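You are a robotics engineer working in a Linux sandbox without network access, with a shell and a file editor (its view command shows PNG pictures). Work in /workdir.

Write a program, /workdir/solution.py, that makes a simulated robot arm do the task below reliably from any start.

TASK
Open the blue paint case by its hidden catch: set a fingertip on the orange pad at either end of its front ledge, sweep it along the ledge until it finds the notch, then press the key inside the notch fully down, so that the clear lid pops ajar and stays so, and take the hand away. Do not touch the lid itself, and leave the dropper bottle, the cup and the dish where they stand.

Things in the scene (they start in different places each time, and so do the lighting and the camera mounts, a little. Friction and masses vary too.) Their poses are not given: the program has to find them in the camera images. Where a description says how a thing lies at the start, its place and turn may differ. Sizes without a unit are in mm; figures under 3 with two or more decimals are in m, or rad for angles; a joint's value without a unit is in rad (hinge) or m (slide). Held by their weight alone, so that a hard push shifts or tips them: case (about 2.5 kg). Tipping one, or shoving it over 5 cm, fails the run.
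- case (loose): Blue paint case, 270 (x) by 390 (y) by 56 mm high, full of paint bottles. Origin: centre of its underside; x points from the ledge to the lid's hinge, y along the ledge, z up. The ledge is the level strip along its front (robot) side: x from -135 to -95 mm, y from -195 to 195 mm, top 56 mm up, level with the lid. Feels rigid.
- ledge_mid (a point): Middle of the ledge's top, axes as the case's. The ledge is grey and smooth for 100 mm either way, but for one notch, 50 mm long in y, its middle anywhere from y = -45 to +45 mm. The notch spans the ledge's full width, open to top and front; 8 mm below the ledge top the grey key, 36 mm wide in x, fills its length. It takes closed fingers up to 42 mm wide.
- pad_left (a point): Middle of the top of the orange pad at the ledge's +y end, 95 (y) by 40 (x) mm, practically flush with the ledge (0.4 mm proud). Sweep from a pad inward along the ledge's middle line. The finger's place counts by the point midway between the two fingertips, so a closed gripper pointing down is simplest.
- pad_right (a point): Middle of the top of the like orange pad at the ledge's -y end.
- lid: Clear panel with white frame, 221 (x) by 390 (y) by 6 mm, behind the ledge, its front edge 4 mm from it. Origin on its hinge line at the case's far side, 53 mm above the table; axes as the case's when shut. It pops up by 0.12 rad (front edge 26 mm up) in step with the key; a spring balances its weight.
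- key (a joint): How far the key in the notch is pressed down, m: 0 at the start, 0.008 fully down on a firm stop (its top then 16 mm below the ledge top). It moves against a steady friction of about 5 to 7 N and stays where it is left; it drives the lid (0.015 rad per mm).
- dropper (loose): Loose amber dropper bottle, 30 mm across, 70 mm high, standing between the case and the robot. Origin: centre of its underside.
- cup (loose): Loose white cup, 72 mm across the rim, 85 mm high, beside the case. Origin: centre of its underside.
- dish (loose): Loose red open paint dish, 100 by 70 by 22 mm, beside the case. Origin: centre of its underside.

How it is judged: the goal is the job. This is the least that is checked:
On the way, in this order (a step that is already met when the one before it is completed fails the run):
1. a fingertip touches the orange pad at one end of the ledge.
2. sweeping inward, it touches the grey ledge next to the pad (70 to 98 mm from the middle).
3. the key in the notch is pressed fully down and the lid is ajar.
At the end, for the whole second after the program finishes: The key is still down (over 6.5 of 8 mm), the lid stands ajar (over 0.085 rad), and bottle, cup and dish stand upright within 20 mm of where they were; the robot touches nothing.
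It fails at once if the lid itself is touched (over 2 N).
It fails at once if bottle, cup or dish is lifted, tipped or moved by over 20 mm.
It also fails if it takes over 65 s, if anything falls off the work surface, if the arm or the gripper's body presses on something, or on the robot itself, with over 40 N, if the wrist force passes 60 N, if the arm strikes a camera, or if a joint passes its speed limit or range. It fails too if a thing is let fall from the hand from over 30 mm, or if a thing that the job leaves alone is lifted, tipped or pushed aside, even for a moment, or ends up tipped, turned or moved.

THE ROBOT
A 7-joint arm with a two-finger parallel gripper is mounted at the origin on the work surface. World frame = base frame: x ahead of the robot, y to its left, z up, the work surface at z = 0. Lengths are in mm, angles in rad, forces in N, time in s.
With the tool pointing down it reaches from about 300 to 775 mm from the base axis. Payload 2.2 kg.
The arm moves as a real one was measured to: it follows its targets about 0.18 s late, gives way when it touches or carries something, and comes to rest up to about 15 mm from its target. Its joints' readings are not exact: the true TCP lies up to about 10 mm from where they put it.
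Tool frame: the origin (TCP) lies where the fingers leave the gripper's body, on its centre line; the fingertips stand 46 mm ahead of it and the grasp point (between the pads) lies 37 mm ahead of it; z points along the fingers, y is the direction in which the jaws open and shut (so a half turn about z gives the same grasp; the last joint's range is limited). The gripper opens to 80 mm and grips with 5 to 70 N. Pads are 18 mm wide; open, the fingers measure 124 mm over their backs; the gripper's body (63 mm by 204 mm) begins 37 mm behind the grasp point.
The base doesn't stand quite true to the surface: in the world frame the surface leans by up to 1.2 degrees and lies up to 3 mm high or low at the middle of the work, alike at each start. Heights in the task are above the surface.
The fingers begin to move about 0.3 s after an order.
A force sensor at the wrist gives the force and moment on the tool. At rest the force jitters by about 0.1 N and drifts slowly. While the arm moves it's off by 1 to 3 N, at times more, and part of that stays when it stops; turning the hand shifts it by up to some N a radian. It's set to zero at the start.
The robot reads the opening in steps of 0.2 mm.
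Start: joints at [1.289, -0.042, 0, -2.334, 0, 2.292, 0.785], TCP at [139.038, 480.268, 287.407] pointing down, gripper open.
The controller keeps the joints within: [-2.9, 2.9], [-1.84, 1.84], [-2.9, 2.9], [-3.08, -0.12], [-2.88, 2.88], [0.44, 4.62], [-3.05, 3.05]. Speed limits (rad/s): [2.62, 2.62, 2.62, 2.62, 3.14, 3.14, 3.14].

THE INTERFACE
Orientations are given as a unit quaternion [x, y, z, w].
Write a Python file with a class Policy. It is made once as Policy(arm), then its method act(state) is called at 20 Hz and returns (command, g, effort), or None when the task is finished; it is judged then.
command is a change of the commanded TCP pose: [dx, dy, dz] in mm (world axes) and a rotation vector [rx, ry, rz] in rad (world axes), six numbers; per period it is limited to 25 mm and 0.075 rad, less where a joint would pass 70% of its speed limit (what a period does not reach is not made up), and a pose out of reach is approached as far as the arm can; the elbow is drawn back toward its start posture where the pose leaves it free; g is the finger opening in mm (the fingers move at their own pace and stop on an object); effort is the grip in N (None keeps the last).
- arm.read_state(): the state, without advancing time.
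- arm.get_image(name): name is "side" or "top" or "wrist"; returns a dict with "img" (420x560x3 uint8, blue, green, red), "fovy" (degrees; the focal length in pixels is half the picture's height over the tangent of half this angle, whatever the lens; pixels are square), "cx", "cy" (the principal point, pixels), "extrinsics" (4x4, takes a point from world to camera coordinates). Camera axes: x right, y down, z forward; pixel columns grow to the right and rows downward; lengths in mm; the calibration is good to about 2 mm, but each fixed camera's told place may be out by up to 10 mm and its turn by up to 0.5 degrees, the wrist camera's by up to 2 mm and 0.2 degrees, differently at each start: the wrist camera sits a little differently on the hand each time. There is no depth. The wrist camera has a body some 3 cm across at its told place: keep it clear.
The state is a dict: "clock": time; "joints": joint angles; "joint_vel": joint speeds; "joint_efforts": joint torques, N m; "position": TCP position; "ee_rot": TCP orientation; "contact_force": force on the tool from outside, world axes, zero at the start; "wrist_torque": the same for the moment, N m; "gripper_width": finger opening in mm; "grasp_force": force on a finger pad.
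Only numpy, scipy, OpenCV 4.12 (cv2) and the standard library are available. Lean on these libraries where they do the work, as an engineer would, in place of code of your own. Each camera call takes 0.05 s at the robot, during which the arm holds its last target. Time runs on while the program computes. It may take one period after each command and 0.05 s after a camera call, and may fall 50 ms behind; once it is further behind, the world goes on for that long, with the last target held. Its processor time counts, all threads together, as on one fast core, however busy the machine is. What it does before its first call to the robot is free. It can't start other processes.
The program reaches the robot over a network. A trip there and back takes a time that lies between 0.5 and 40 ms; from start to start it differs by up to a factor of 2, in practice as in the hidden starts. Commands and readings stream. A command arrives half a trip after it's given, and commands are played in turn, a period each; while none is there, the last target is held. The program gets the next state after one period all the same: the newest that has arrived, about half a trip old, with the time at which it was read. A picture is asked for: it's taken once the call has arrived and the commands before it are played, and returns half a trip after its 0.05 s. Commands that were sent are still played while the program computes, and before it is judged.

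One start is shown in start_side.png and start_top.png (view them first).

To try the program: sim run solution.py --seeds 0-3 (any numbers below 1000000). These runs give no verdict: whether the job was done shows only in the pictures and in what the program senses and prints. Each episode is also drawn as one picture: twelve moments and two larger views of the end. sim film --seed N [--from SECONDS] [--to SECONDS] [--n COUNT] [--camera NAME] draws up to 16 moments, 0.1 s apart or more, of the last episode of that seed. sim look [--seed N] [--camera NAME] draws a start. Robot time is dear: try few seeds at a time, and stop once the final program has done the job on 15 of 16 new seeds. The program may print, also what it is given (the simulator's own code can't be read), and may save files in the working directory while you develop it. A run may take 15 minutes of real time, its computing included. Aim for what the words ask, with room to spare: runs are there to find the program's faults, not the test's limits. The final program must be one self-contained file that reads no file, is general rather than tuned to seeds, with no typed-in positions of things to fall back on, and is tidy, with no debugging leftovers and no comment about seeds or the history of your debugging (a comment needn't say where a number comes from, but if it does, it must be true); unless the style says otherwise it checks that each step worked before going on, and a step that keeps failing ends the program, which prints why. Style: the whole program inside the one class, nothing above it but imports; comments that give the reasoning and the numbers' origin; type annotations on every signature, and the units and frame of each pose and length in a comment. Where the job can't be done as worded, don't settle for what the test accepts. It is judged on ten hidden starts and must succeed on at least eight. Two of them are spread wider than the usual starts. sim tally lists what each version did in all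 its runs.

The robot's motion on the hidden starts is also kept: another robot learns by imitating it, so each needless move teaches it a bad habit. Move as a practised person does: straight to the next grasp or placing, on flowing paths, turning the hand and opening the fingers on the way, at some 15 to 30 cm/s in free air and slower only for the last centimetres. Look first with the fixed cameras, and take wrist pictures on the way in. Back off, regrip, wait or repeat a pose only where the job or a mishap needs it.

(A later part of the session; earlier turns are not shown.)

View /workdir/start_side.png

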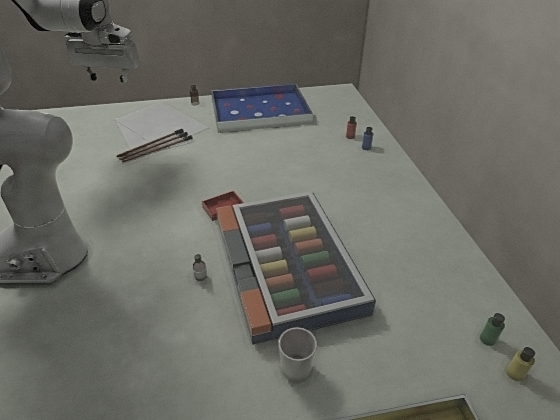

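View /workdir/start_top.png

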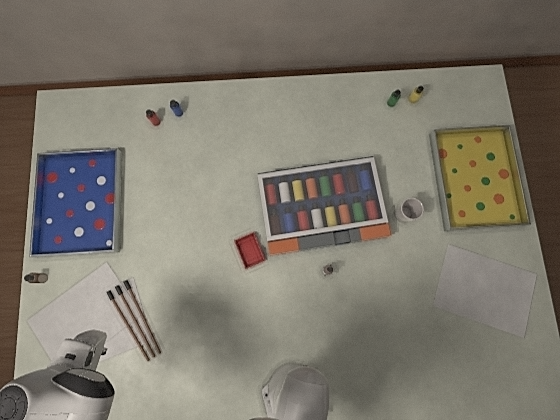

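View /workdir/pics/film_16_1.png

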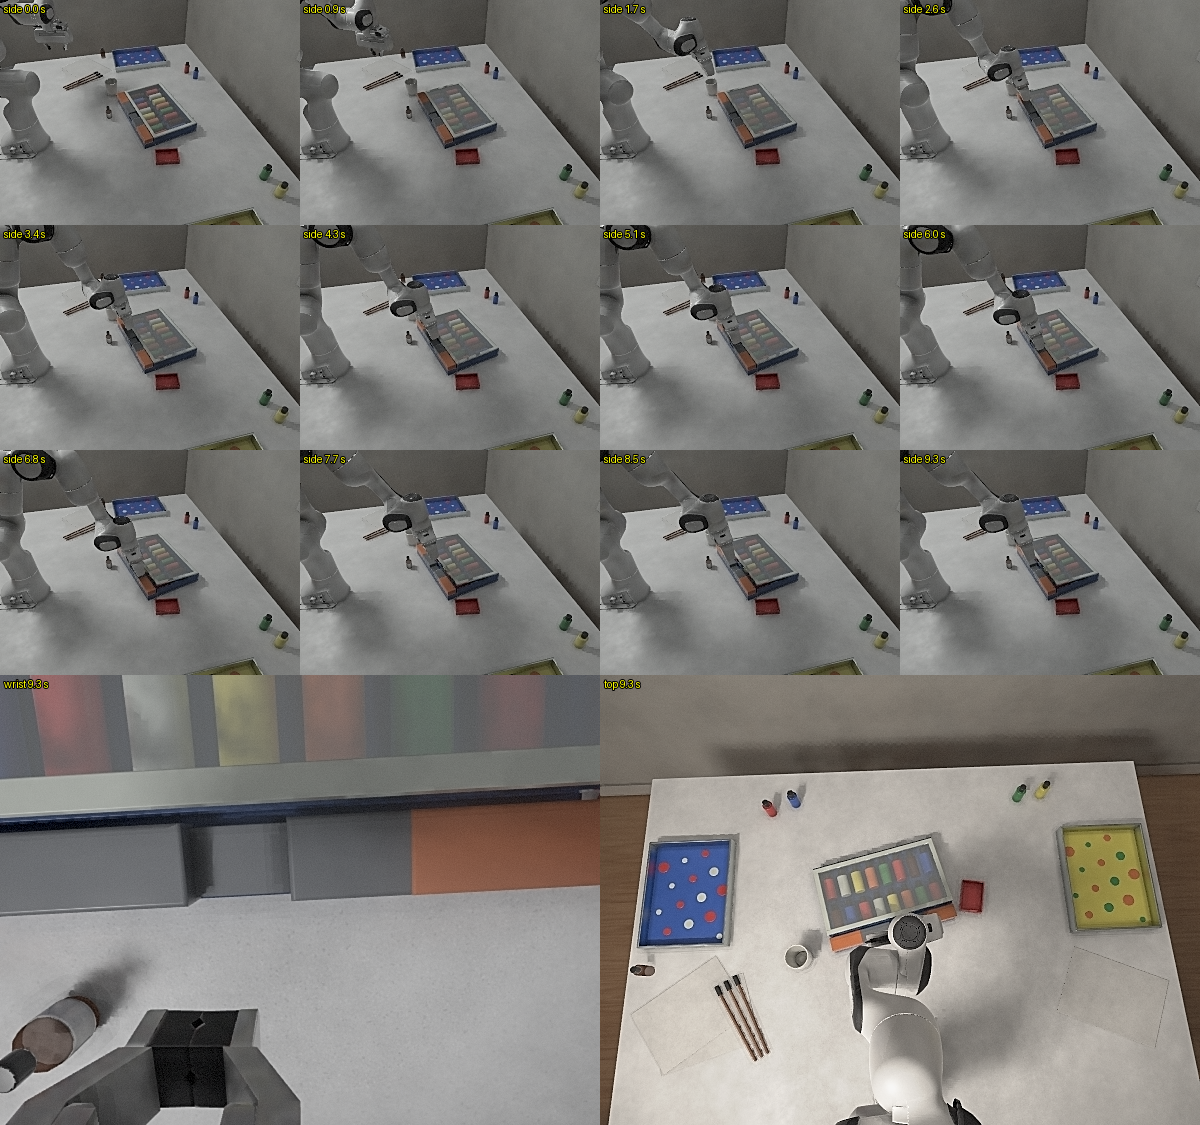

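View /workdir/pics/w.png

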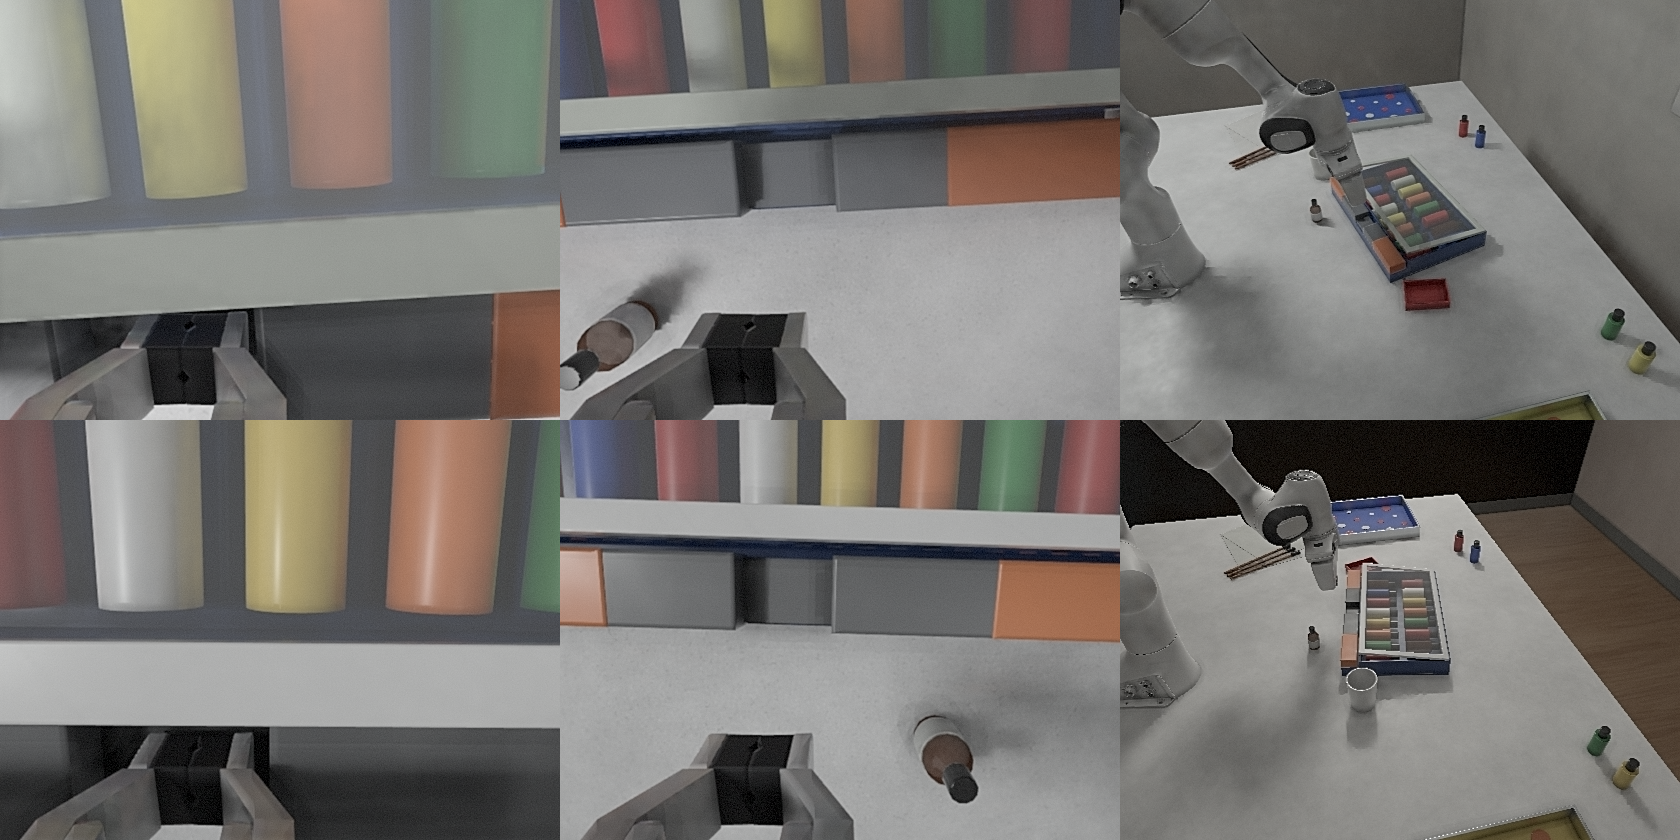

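```bash
cd /workdir; cat > ident.py <<'E'
import pickle,glob,numpy as np
from scipy.spatial.transform import Rotation as R
np.set_printoptions(precision=3,suppress=True,linewidth=200)
DH=[(0,333,0),(0,0,-1),(0,316,1),(82.5,0,1),(-82.5,384,-1),(0,0,1),(88,0,1)]
def fk(q):
    T=np.eye(4);Z=[];O=[]
    for (a,d,al),t in zip(DH,q):
        A=np.eye(4);A[:3,:3]=R.from_euler('XZ',[al*np.pi/2,t]).as_matrix();A[:3,3]=[a,0,0];A[:3,3]+=d*A[:3,2]
        T=T@A;Z.append(T[:3,2]);O.append(T[:3,3])
    return T,np.array(Z),np.array(O)
def jac(q,p):
    T,Z,O=fk(q);return np.vstack([np.cross(Z,p-O).T,Z.T])
runs=[]
for f in sorted(glob.glob('data/p*.pkl')):
    log=pickle.load(open(f,'rb'))[0]; runs.append([(s,p,R.from_quat(q)) for s,p,q in log])
for f in sorted(glob.glob('data/r*.pkl')):
    L=pickle.load(open(f,'rb'))['L'];p=L[0]['st']['position'].copy();r=R.from_quat(L[0]['st']['ee_rot']);o=[]
    for l in L[:-1]:
        p=p+l['cmd'][:3];r=R.from_rotvec(l['cmd'][3:])*r;o.append((l['st'],p,r))
    runs.append(o)
if __name__=='__main__':
  s=runs[0][0][0];T,_,_=fk(s['joints']);print(np.linalg.inv(T)@np.r_[s['position'],1])
  for run in (runs[1],runs[2]):
    for i in range(1,len(run),3):
        s=run[i][0];_,p,r=run[i-1]
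        e=np.r_[p-s['position'],(r*R.from_quat(s['ee_rot']).inv()).as_rotvec()]
        J=jac(s['joints'],s['position']);k=[0,1,3,4,5,6]
        print('%.2f'%s['clock'],'q3 %.3f'%s['joints'][2],'qd',s['joint_vel'],'dq',(1e3*np.linalg.solve(J[:,k],e)).round(0))
  X=[];Y=[]
  for run in runs:
    for i in range(2,len(run)-1):
        s=run[i][0];_,p,r=run[i-1]
        if run[i+1][0]['clock']-run[i-2][0]['clock']>.16: continue
        e=np.r_[p-s['position'],(r*R.from_quat(s['ee_rot']).inv()).as_rotvec()]
        J=jac(s['joints'],s['position']);qd=s['joint_vel'];qdd=(run[i+1][0]['joint_vel']-run[i-1][0]['joint_vel'])/.1
        if min(abs(qd[[0,1,3,5]]))<.006: continue
        W=np.array([1,1,1,300,300,300])[:,None]
        tau=J[:3].T@s['contact_force']/1e3
        X.append(W*np.hstack([J*np.tanh(qd/.005),J*qd,J*qdd,-J*tau,J]));Y.append(W[:,0]*e)
  X=np.vstack(X);Y=np.hstack(Y);c=np.linalg.solve(X.T@X+1e3*np.eye(35),X.T@Y)
  print(c.reshape(5,7)*1e3,(Y-X@c).reshape(-1,6).std(0),len(Y)/6)
E
python3 ident.py
```

```text
[ -0.  -0. 173.   1.]
0.11 q3 0.000 qd [-0.    -0.003 -0.001  0.003 -0.005 -0.     0.001] dq [-1. -1. -1. -0.  0.  1.]
0.26 q3 -0.000 qd [-0.001  0.    -0.01  -0.001 -0.004  0.002 -0.005] dq [-20. -12. -14.  -4.   6.  15.]
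0.41 q3 -0.008 qd [-0.059  0.001 -0.084 -0.028  0.001  0.     0.049] dq [-50. -34. -39. -12.  17.  42.]
0.56 q3 -0.025 qd [-0.178 -0.032 -0.135 -0.085 -0.001  0.031  0.145] dq [-72. -59. -65. -24.  32.  67.]
0.71 q3 -0.049 qd [-0.269 -0.113 -0.183 -0.164 -0.098  0.093  0.252] dq [-87. -71. -78. -34.  41.  88.]
0.86 q3 -0.078 qd [-0.331 -0.144 -0.202 -0.188 -0.136  0.124  0.334] dq [-98. -66. -76. -37.  48. 102.]
1.01 q3 -0.109 qd [-0.378 -0.101 -0.211 -0.163 -0.148  0.161  0.391] dq [-105.  -48.  -63.  -37.   53.  113.]
1.16 q3 -0.141 qd [-0.402 -0.011 -0.201 -0.104 -0.142  0.201  0.438] dq [-107.  -25.  -45.  -36.   58.  121.]
1.31 q3 -0.170 qd [-0.408 -0.004 -0.188 -0.08  -0.124  0.215  0.475] dq [-103.    5.  -23.  -32.   63.  127.]
1.46 q3 -0.197 qd [-0.387  0.092 -0.164 -0.012 -0.089  0.232  0.499] dq [-94.  43.   1. -27.  70. 130.]
1.61 q3 -0.220 qd [-0.34   0.211 -0.136 -0.    -0.048  0.309  0.509] dq [-81.  72.  22. -22.  71. 129.]
1.76 q3 -0.238 qd [-0.291  0.304 -0.106  0.042 -0.013  0.318  0.499] dq [-67.  91.  43. -16.  65. 123.]
1.98 q3 -0.256 qd [-0.142  0.273 -0.042  0.108  0.002  0.179  0.36 ] dq [-41.  82.  48.  -9.  50.  98.]
2.12 q3 -0.262 qd [-0.164  0.312 -0.032  0.115  0.002  0.229  0.374] dq [-42.  95.  49.   1.  60.  80.]
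2.34 q3 -0.266 qd [-0.157  0.354 -0.004  0.112 -0.001  0.229  0.16 ] dq [-19.  73.  42.  17.  41.  34.]
2.49 q3 -0.266 qd [-0.083  0.261  0.002  0.087 -0.003  0.183  0.078] dq [-15.  77.  40.  38.  49.   1.]
2.64 q3 -0.265 qd [-0.112  0.274  0.033  0.067  0.045  0.211 -0.001] dq [ -9.  79.  38.  53.  52. -21.]
2.86 q3 -0.252 qd [-0.079  0.215  0.054  0.058  0.016  0.138  0.002] dq [  1.  55.  32.  55.  34. -29.]
3.01 q3 -0.243 qd [-0.071  0.164  0.066  0.037  0.016  0.126  0.   ] dq [  2.  51.  29.  56.  35. -31.]
3.16 q3 -0.233 qd [-0.061  0.144  0.055  0.026 -0.002  0.111  0.001] dq [  2.  42.  27.  53.  28. -28.]
3.37 q3 -0.225 qd [-0.029  0.058  0.028  0.021 -0.001  0.032 -0.   ] dq [  2.  21.  22.  47.  13. -24.]
3.52 q3 -0.221 qd [-0.026  0.007  0.025  0.008 -0.001 -0.001 -0.   ] dq [  2.  16.  20.  43.  11. -21.]
3.67 q3 -0.217 qd [-0.025 -0.     0.026  0.005 -0.     0.001  0.001] dq [  1.  16.  19.  38.  11. -18.]
3.82 q3 -0.214 qd [-0.024 -0.001  0.023  0.001 -0.    -0.    -0.   ] dq [  1.  15.  18.  35.  11. -15.]
3.97 q3 -0.211 qd [-0.022  0.003  0.024  0.001 -0.003  0.001 -0.003] dq [  1.  15.  18.  31.  11. -13.]
4.12 q3 -0.207 qd [-0.021  0.001  0.023  0.002  0.001 -0.001 -0.001] dq [  0.  15.  18.  27.  10. -10.]
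4.27 q3 -0.204 qd [-0.019  0.005  0.019  0.001 -0.001 -0.002 -0.001] dq [ 0. 14. 18. 24. 10. -8.]
4.47 q3 -0.201 qd [-0.015  0.001  0.012 -0.002  0.001  0.001  0.003] dq [ -9.   7.   5.  18.  17. -12.]
4.62 q3 -0.199 qd [-0.067  0.     0.007 -0.003 -0.     0.001 -0.001] dq [-19.  -3. -13.  13.  27. -22.]
4.78 q3 -0.199 qd [-0.103  0.     0.002 -0.029 -0.     0.038  0.002] dq [-21. -13. -30.   9.  35. -34.]
4.92 q3 -0.198 qd [-0.102 -0.003  0.005 -0.075 -0.021  0.079 -0.027] dq [-20. -23. -40.   8.  35. -46.]
5.08 q3 -0.198 qd [-0.101 -0.001  0.001 -0.083 -0.013  0.087 -0.073] dq [-21. -32. -44.   9.  32. -52.]
5.22 q3 -0.197 qd [-0.104 -0.024  0.004 -0.086 -0.013  0.075 -0.085] dq [-21. -40. -49.   9.  29. -54.]
5.38 q3 -0.197 qd [-0.105 -0.056  0.003 -0.101 -0.012  0.057 -0.092] dq [-21. -42. -50.   9.  28. -55.]
5.53 q3 -0.196 qd [-0.108 -0.067  0.003 -0.109 -0.009  0.054 -0.099] dq [-22. -42. -50.  10.  29. -55.]
5.67 q3 -0.195 qd [-0.111 -0.064  0.005 -0.109 -0.005  0.054 -0.103] dq [-22. -40. -49.  10.  29. -56.]
5.83 q3 -0.194 qd [-0.116 -0.055  0.007 -0.102 -0.006  0.055 -0.105] dq [-23. -39. -47.  11.  28. -57.]
5.97 q3 -0.193 qd [-0.116 -0.056  0.006 -0.096 -0.001  0.058 -0.111] dq [-23. -39. -46.  11.  28. -58.]
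6.12 q3 -0.192 qd [-0.12  -0.05   0.007 -0.093  0.002  0.055 -0.117] dq [-23. -39. -45.  12.  27. -59.]
6.28 q3 -0.191 qd [-0.125 -0.049  0.008 -0.089 -0.001  0.049 -0.12 ] dq [-23. -38. -45.  13.  27. -60.]
6.42 q3 -0.189 qd [-0.124 -0.051  0.011 -0.088  0.002  0.049 -0.121] dq [-18. -35. -39.  14.  24. -55.]
6.58 q3 -0.187 qd [-0.07  -0.032  0.011 -0.047 -0.005  0.021 -0.053] dq [ -4. -29. -28.  14.  17. -41.]
6.72 q3 -0.185 qd [-0.006 -0.013  0.014 -0.009 -0.003 -0.003 -0.002] dq [ -1. -26. -24.  13.  16. -37.]
6.88 q3 -0.183 qd [ 0.    -0.     0.013  0.001  0.    -0.002  0.001] dq [ -4. -25. -23.  10.  16. -35.]
7.03 q3 -0.181 qd [-0.008 -0.001  0.008 -0.    -0.009 -0.001 -0.001] dq [ -5. -25. -23.  10.  16. -34.]
0.11 q3 0.000 qd [ 0.003 -0.001  0.001  0.001 -0.    -0.001 -0.002] dq [-3. -2. -3. -0.  1. -3.]
0.26 q3 -0.000 qd [ 0.001  0.002 -0.018 -0.009 -0.001  0.    -0.   ] dq [-32. -26. -31.  -1.   6. -27.]
0.41 q3 -0.011 qd [-0.08  -0.019 -0.119 -0.089 -0.001  0.002 -0.066] dq [-82. -76. -86.  -7.  22. -51.]
0.56 q3 -0.038 qd [-0.278 -0.204 -0.239 -0.277 -0.061  0.042 -0.133] dq [-121. -130. -138.  -23.   43.  -21.]
0.71 q3 -0.079 qd [-0.438 -0.372 -0.286 -0.394 -0.142  0.112 -0.002] dq [-117. -137. -147.  -33.   62.   49.]
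0.86 q3 -0.117 qd [-0.479 -0.395 -0.209 -0.447 -0.154  0.207  0.243] dq [ -96. -115. -143.  -44.   86.  143.]
1.01 q3 -0.139 qd [-0.46  -0.286 -0.084 -0.445 -0.202  0.355  0.676] dq [ -92.  -67. -110.  -47.  101.  183.]
1.16 q3 -0.147 qd [-0.48  -0.067 -0.05  -0.314 -0.199  0.439  0.763] dq [-116.  -20.  -69.  -42.  101.  163.]
1.31 q3 -0.160 qd [-0.525  0.014 -0.122 -0.187 -0.171  0.406  0.589] dq [-134.   22.  -34.  -32.  101.  118.]
1.46 q3 -0.183 qd [-0.513  0.183 -0.186 -0.054 -0.094  0.433  0.34 ] dq [-125.   84.   -8.  -17.  122.   73.]
1.61 q3 -0.213 qd [-0.396  0.425 -0.203  0.001  0.     0.565  0.083] dq [-103.  141.   12.    7.  145.   14.]
1.82 q3 -0.250 qd [-0.156  0.492 -0.116  0.043  0.136  0.445 -0.145] dq [ -81.  156.   64.   94.  101. -145.]
1.98 q3 -0.262 qd [-0.34   0.611  0.     0.257  0.747  0.385 -0.949] dq [ -66.  173.   88.  128.   87. -182.]
2.19 q3 -0.251 qd [-0.275  0.545  0.099  0.259  0.259  0.228 -0.383] dq [  15.  122.   45.  118.   76. -102.]
2.34 q3 -0.223 qd [-0.161  0.422  0.253  0.051  0.19   0.366 -0.092] dq [ 39.  92.  19. 118.  76. -82.]
2.49 q3 -0.189 qd [-0.018  0.306  0.164  0.001  0.053  0.27   0.   ] dq [ 19.  46.  21.  94.  33. -76.]
2.64 q3 -0.171 qd [-0.064  0.091  0.077  0.013  0.001  0.063 -0.001] dq [ -7.  10.  23.  70.   0. -71.]
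2.79 q3 -0.162 qd [-0.108 -0.001  0.043  0.036 -0.001  0.003 -0.001] dq [ -8.  23.  23.  82.  11. -89.]
2.94 q3 -0.151 qd [-0.171  0.009  0.079  0.     0.001  0.002 -0.063] dq [ -7.  26.  14.  83.  21. -97.]
3.09 q3 -0.137 qd [-0.173 -0.001  0.13   0.001 -0.002  0.034 -0.065] dq [ -17.   26.    8.   90.   27. -116.]
3.24 q3 -0.117 qd [-0.255  0.004  0.134 -0.001  0.002  0.04  -0.148] dq [ -43.   22.   -3.   96.   31. -147.]
3.39 q3 -0.096 qd [-0.417  0.003  0.155 -0.004  0.     0.031 -0.283] dq [ -51.   18.  -13.  102.   34. -158.]
3.54 q3 -0.073 qd [-0.411  0.003  0.161 -0.018  0.     0.059 -0.268] dq [ -36.   13.  -20.   90.   34. -133.]
3.69 q3 -0.052 qd [-0.253  0.     0.14  -0.026  0.002  0.062 -0.14 ] dq [ -31.    9.  -24.   79.   29. -116.]
3.84 q3 -0.031 qd [-0.201 -0.004  0.143 -0.021 -0.001  0.037 -0.106] dq [ -51.   -1.  -30.   75.   20. -130.]
3.99 q3 -0.012 qd [-0.307 -0.021  0.106 -0.034  0.002  0.001 -0.213] dq [ -64.   -8.  -31.   70.   14. -134.]
4.14 q3 0.001 qd [-0.343 -0.013  0.076 -0.02  -0.001 -0.001 -0.249] dq [ -44.   -8.  -26.   56.   10. -102.]
4.29 q3 0.009 qd [-0.157 -0.006  0.027 -0.008  0.001 -0.003 -0.099] dq [-18.  -8. -22.  34.   7. -58.]
4.44 q3 0.012 qd [ 0.    -0.001 -0.001  0.001 -0.003 -0.001 -0.   ] dq [-18.  -8. -19.  36.   5. -63.]
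4.59 q3 0.015 qd [-0.08  -0.     0.056 -0.001 -0.001 -0.002 -0.038] dq [-34.  -8. -16.  54.   2. -95.]
4.74 q3 0.025 qd [-0.206  0.001  0.066 -0.     0.002 -0.002 -0.147] dq [ -44.   -5.  -12.   60.   -1. -110.]
4.89 q3 0.034 qd [-0.246  0.001  0.045 -0.001  0.    -0.    -0.185] dq [-31.  -0.  -5.  54.  -4. -93.]
5.04 q3 0.039 qd [-0.138  0.003  0.024  0.001  0.002 -0.    -0.104] dq [-11.   7.   4.  44.  -5. -66.]
5.19 q3 0.041 qd [-0.031  0.001  0.015 -0.002  0.     0.001 -0.017] dq [ -9.  15.  14.  44.  -7. -66.]
5.34 q3 0.045 qd [-0.063 -0.     0.032  0.003  0.001 -0.002 -0.041] dq [-24.  25.  26.  55.  -9. -91.]
5.49 q3 0.050 qd [-0.18   0.025  0.028  0.01   0.     0.    -0.148] dq [ -31.   37.   40.   63.  -12. -105.]
5.64 q3 0.058 qd [-0.172  0.054  0.044  0.062  0.001 -0.002 -0.126] dq [-26.  44.  49.  51. -16. -89.]
5.79 q3 0.060 qd [-0.143  0.114  0.002  0.092  0.002 -0.    -0.124] dq [-13.  43.  48.  53. -15. -80.]
5.94 q3 0.062 qd [-0.083  0.105  0.015  0.086 -0.    -0.002 -0.061] dq [  8.  39.  38.  39.  -7. -48.]
6.09 q3 0.063 qd [ 0.002  0.008 -0.001  0.007  0.    -0.002  0.003] dq [ 13.  45.  37.  31.   4. -36.]
6.24 q3 0.063 qd [-0.001  0.027 -0.     0.009  0.004  0.002 -0.001] dq [ 17.  58.  41.  26.  14. -27.]
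6.39 q3 0.063 qd [ 0.     0.068  0.003  0.032  0.002  0.001 -0.001] dq [ 21.  65.  43.  21.  24. -19.]
6.54 q3 0.063 qd [ 0.003  0.088 -0.     0.029  0.001  0.043 -0.001] dq [ 25.  68.  43.  17.  31. -11.]
6.69 q3 0.063 qd [ 0.002 -0.001 -0.     0.    -0.001  0.002  0.   ] dq [29. 73. 45. 11. 33. -2.]
6.91 q3 0.063 qd [ 0.001  0.001  0.004 -0.001  0.     0.     0.003] dq [ 15.  -4.  19.  23. -19. -24.]
7.06 q3 0.066 qd [ 0.001 -0.017  0.055  0.012 -0.006  0.    -0.001] dq [  9. -82. -22.  23. -59. -25.]
7.21 q3 0.073 qd [-0.007 -0.305  0.029 -0.013  0.    -0.3   -0.001] dq [  -9. -194.  -90.   36. -106.  -43.]
7.36 q3 0.079 qd [-0.127 -0.757  0.044 -0.219 -0.    -0.547 -0.011] dq [ -18. -214. -115.   39.  -99.  -56.]
7.51 q3 0.081 qd [-0.106 -0.821 -0.001 -0.294  0.012 -0.514 -0.079] dq [  -7. -169.  -94.   33.  -75.  -43.]
7.66 q3 0.081 qd [ 0.004 -0.584  0.004 -0.268  0.018 -0.286 -0.001] dq [  4. -82. -67.  27. -18. -30.]
7.81 q3 0.082 qd [ 0.003 -0.191  0.011 -0.211  0.002  0.001 -0.002] dq [  4.  -1. -22.  23.  14. -27.]
[[  1.732  16.867   2.332  13.703   2.485   9.052  22.607]
 [172.223 215.82  147.398 234.218 183.119 227.758 190.004]
 [ 11.699  19.668  13.694  22.451  14.882  20.596  13.757]
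 [ -0.294   4.551   6.468   1.893 -34.677   1.78    0.   ]
 [-26.077  -9.492  21.019  -7.494  -6.127   2.468   5.18 ]] [3.864 3.203 3.679 2.215 2.537 2.944] 208.0
```

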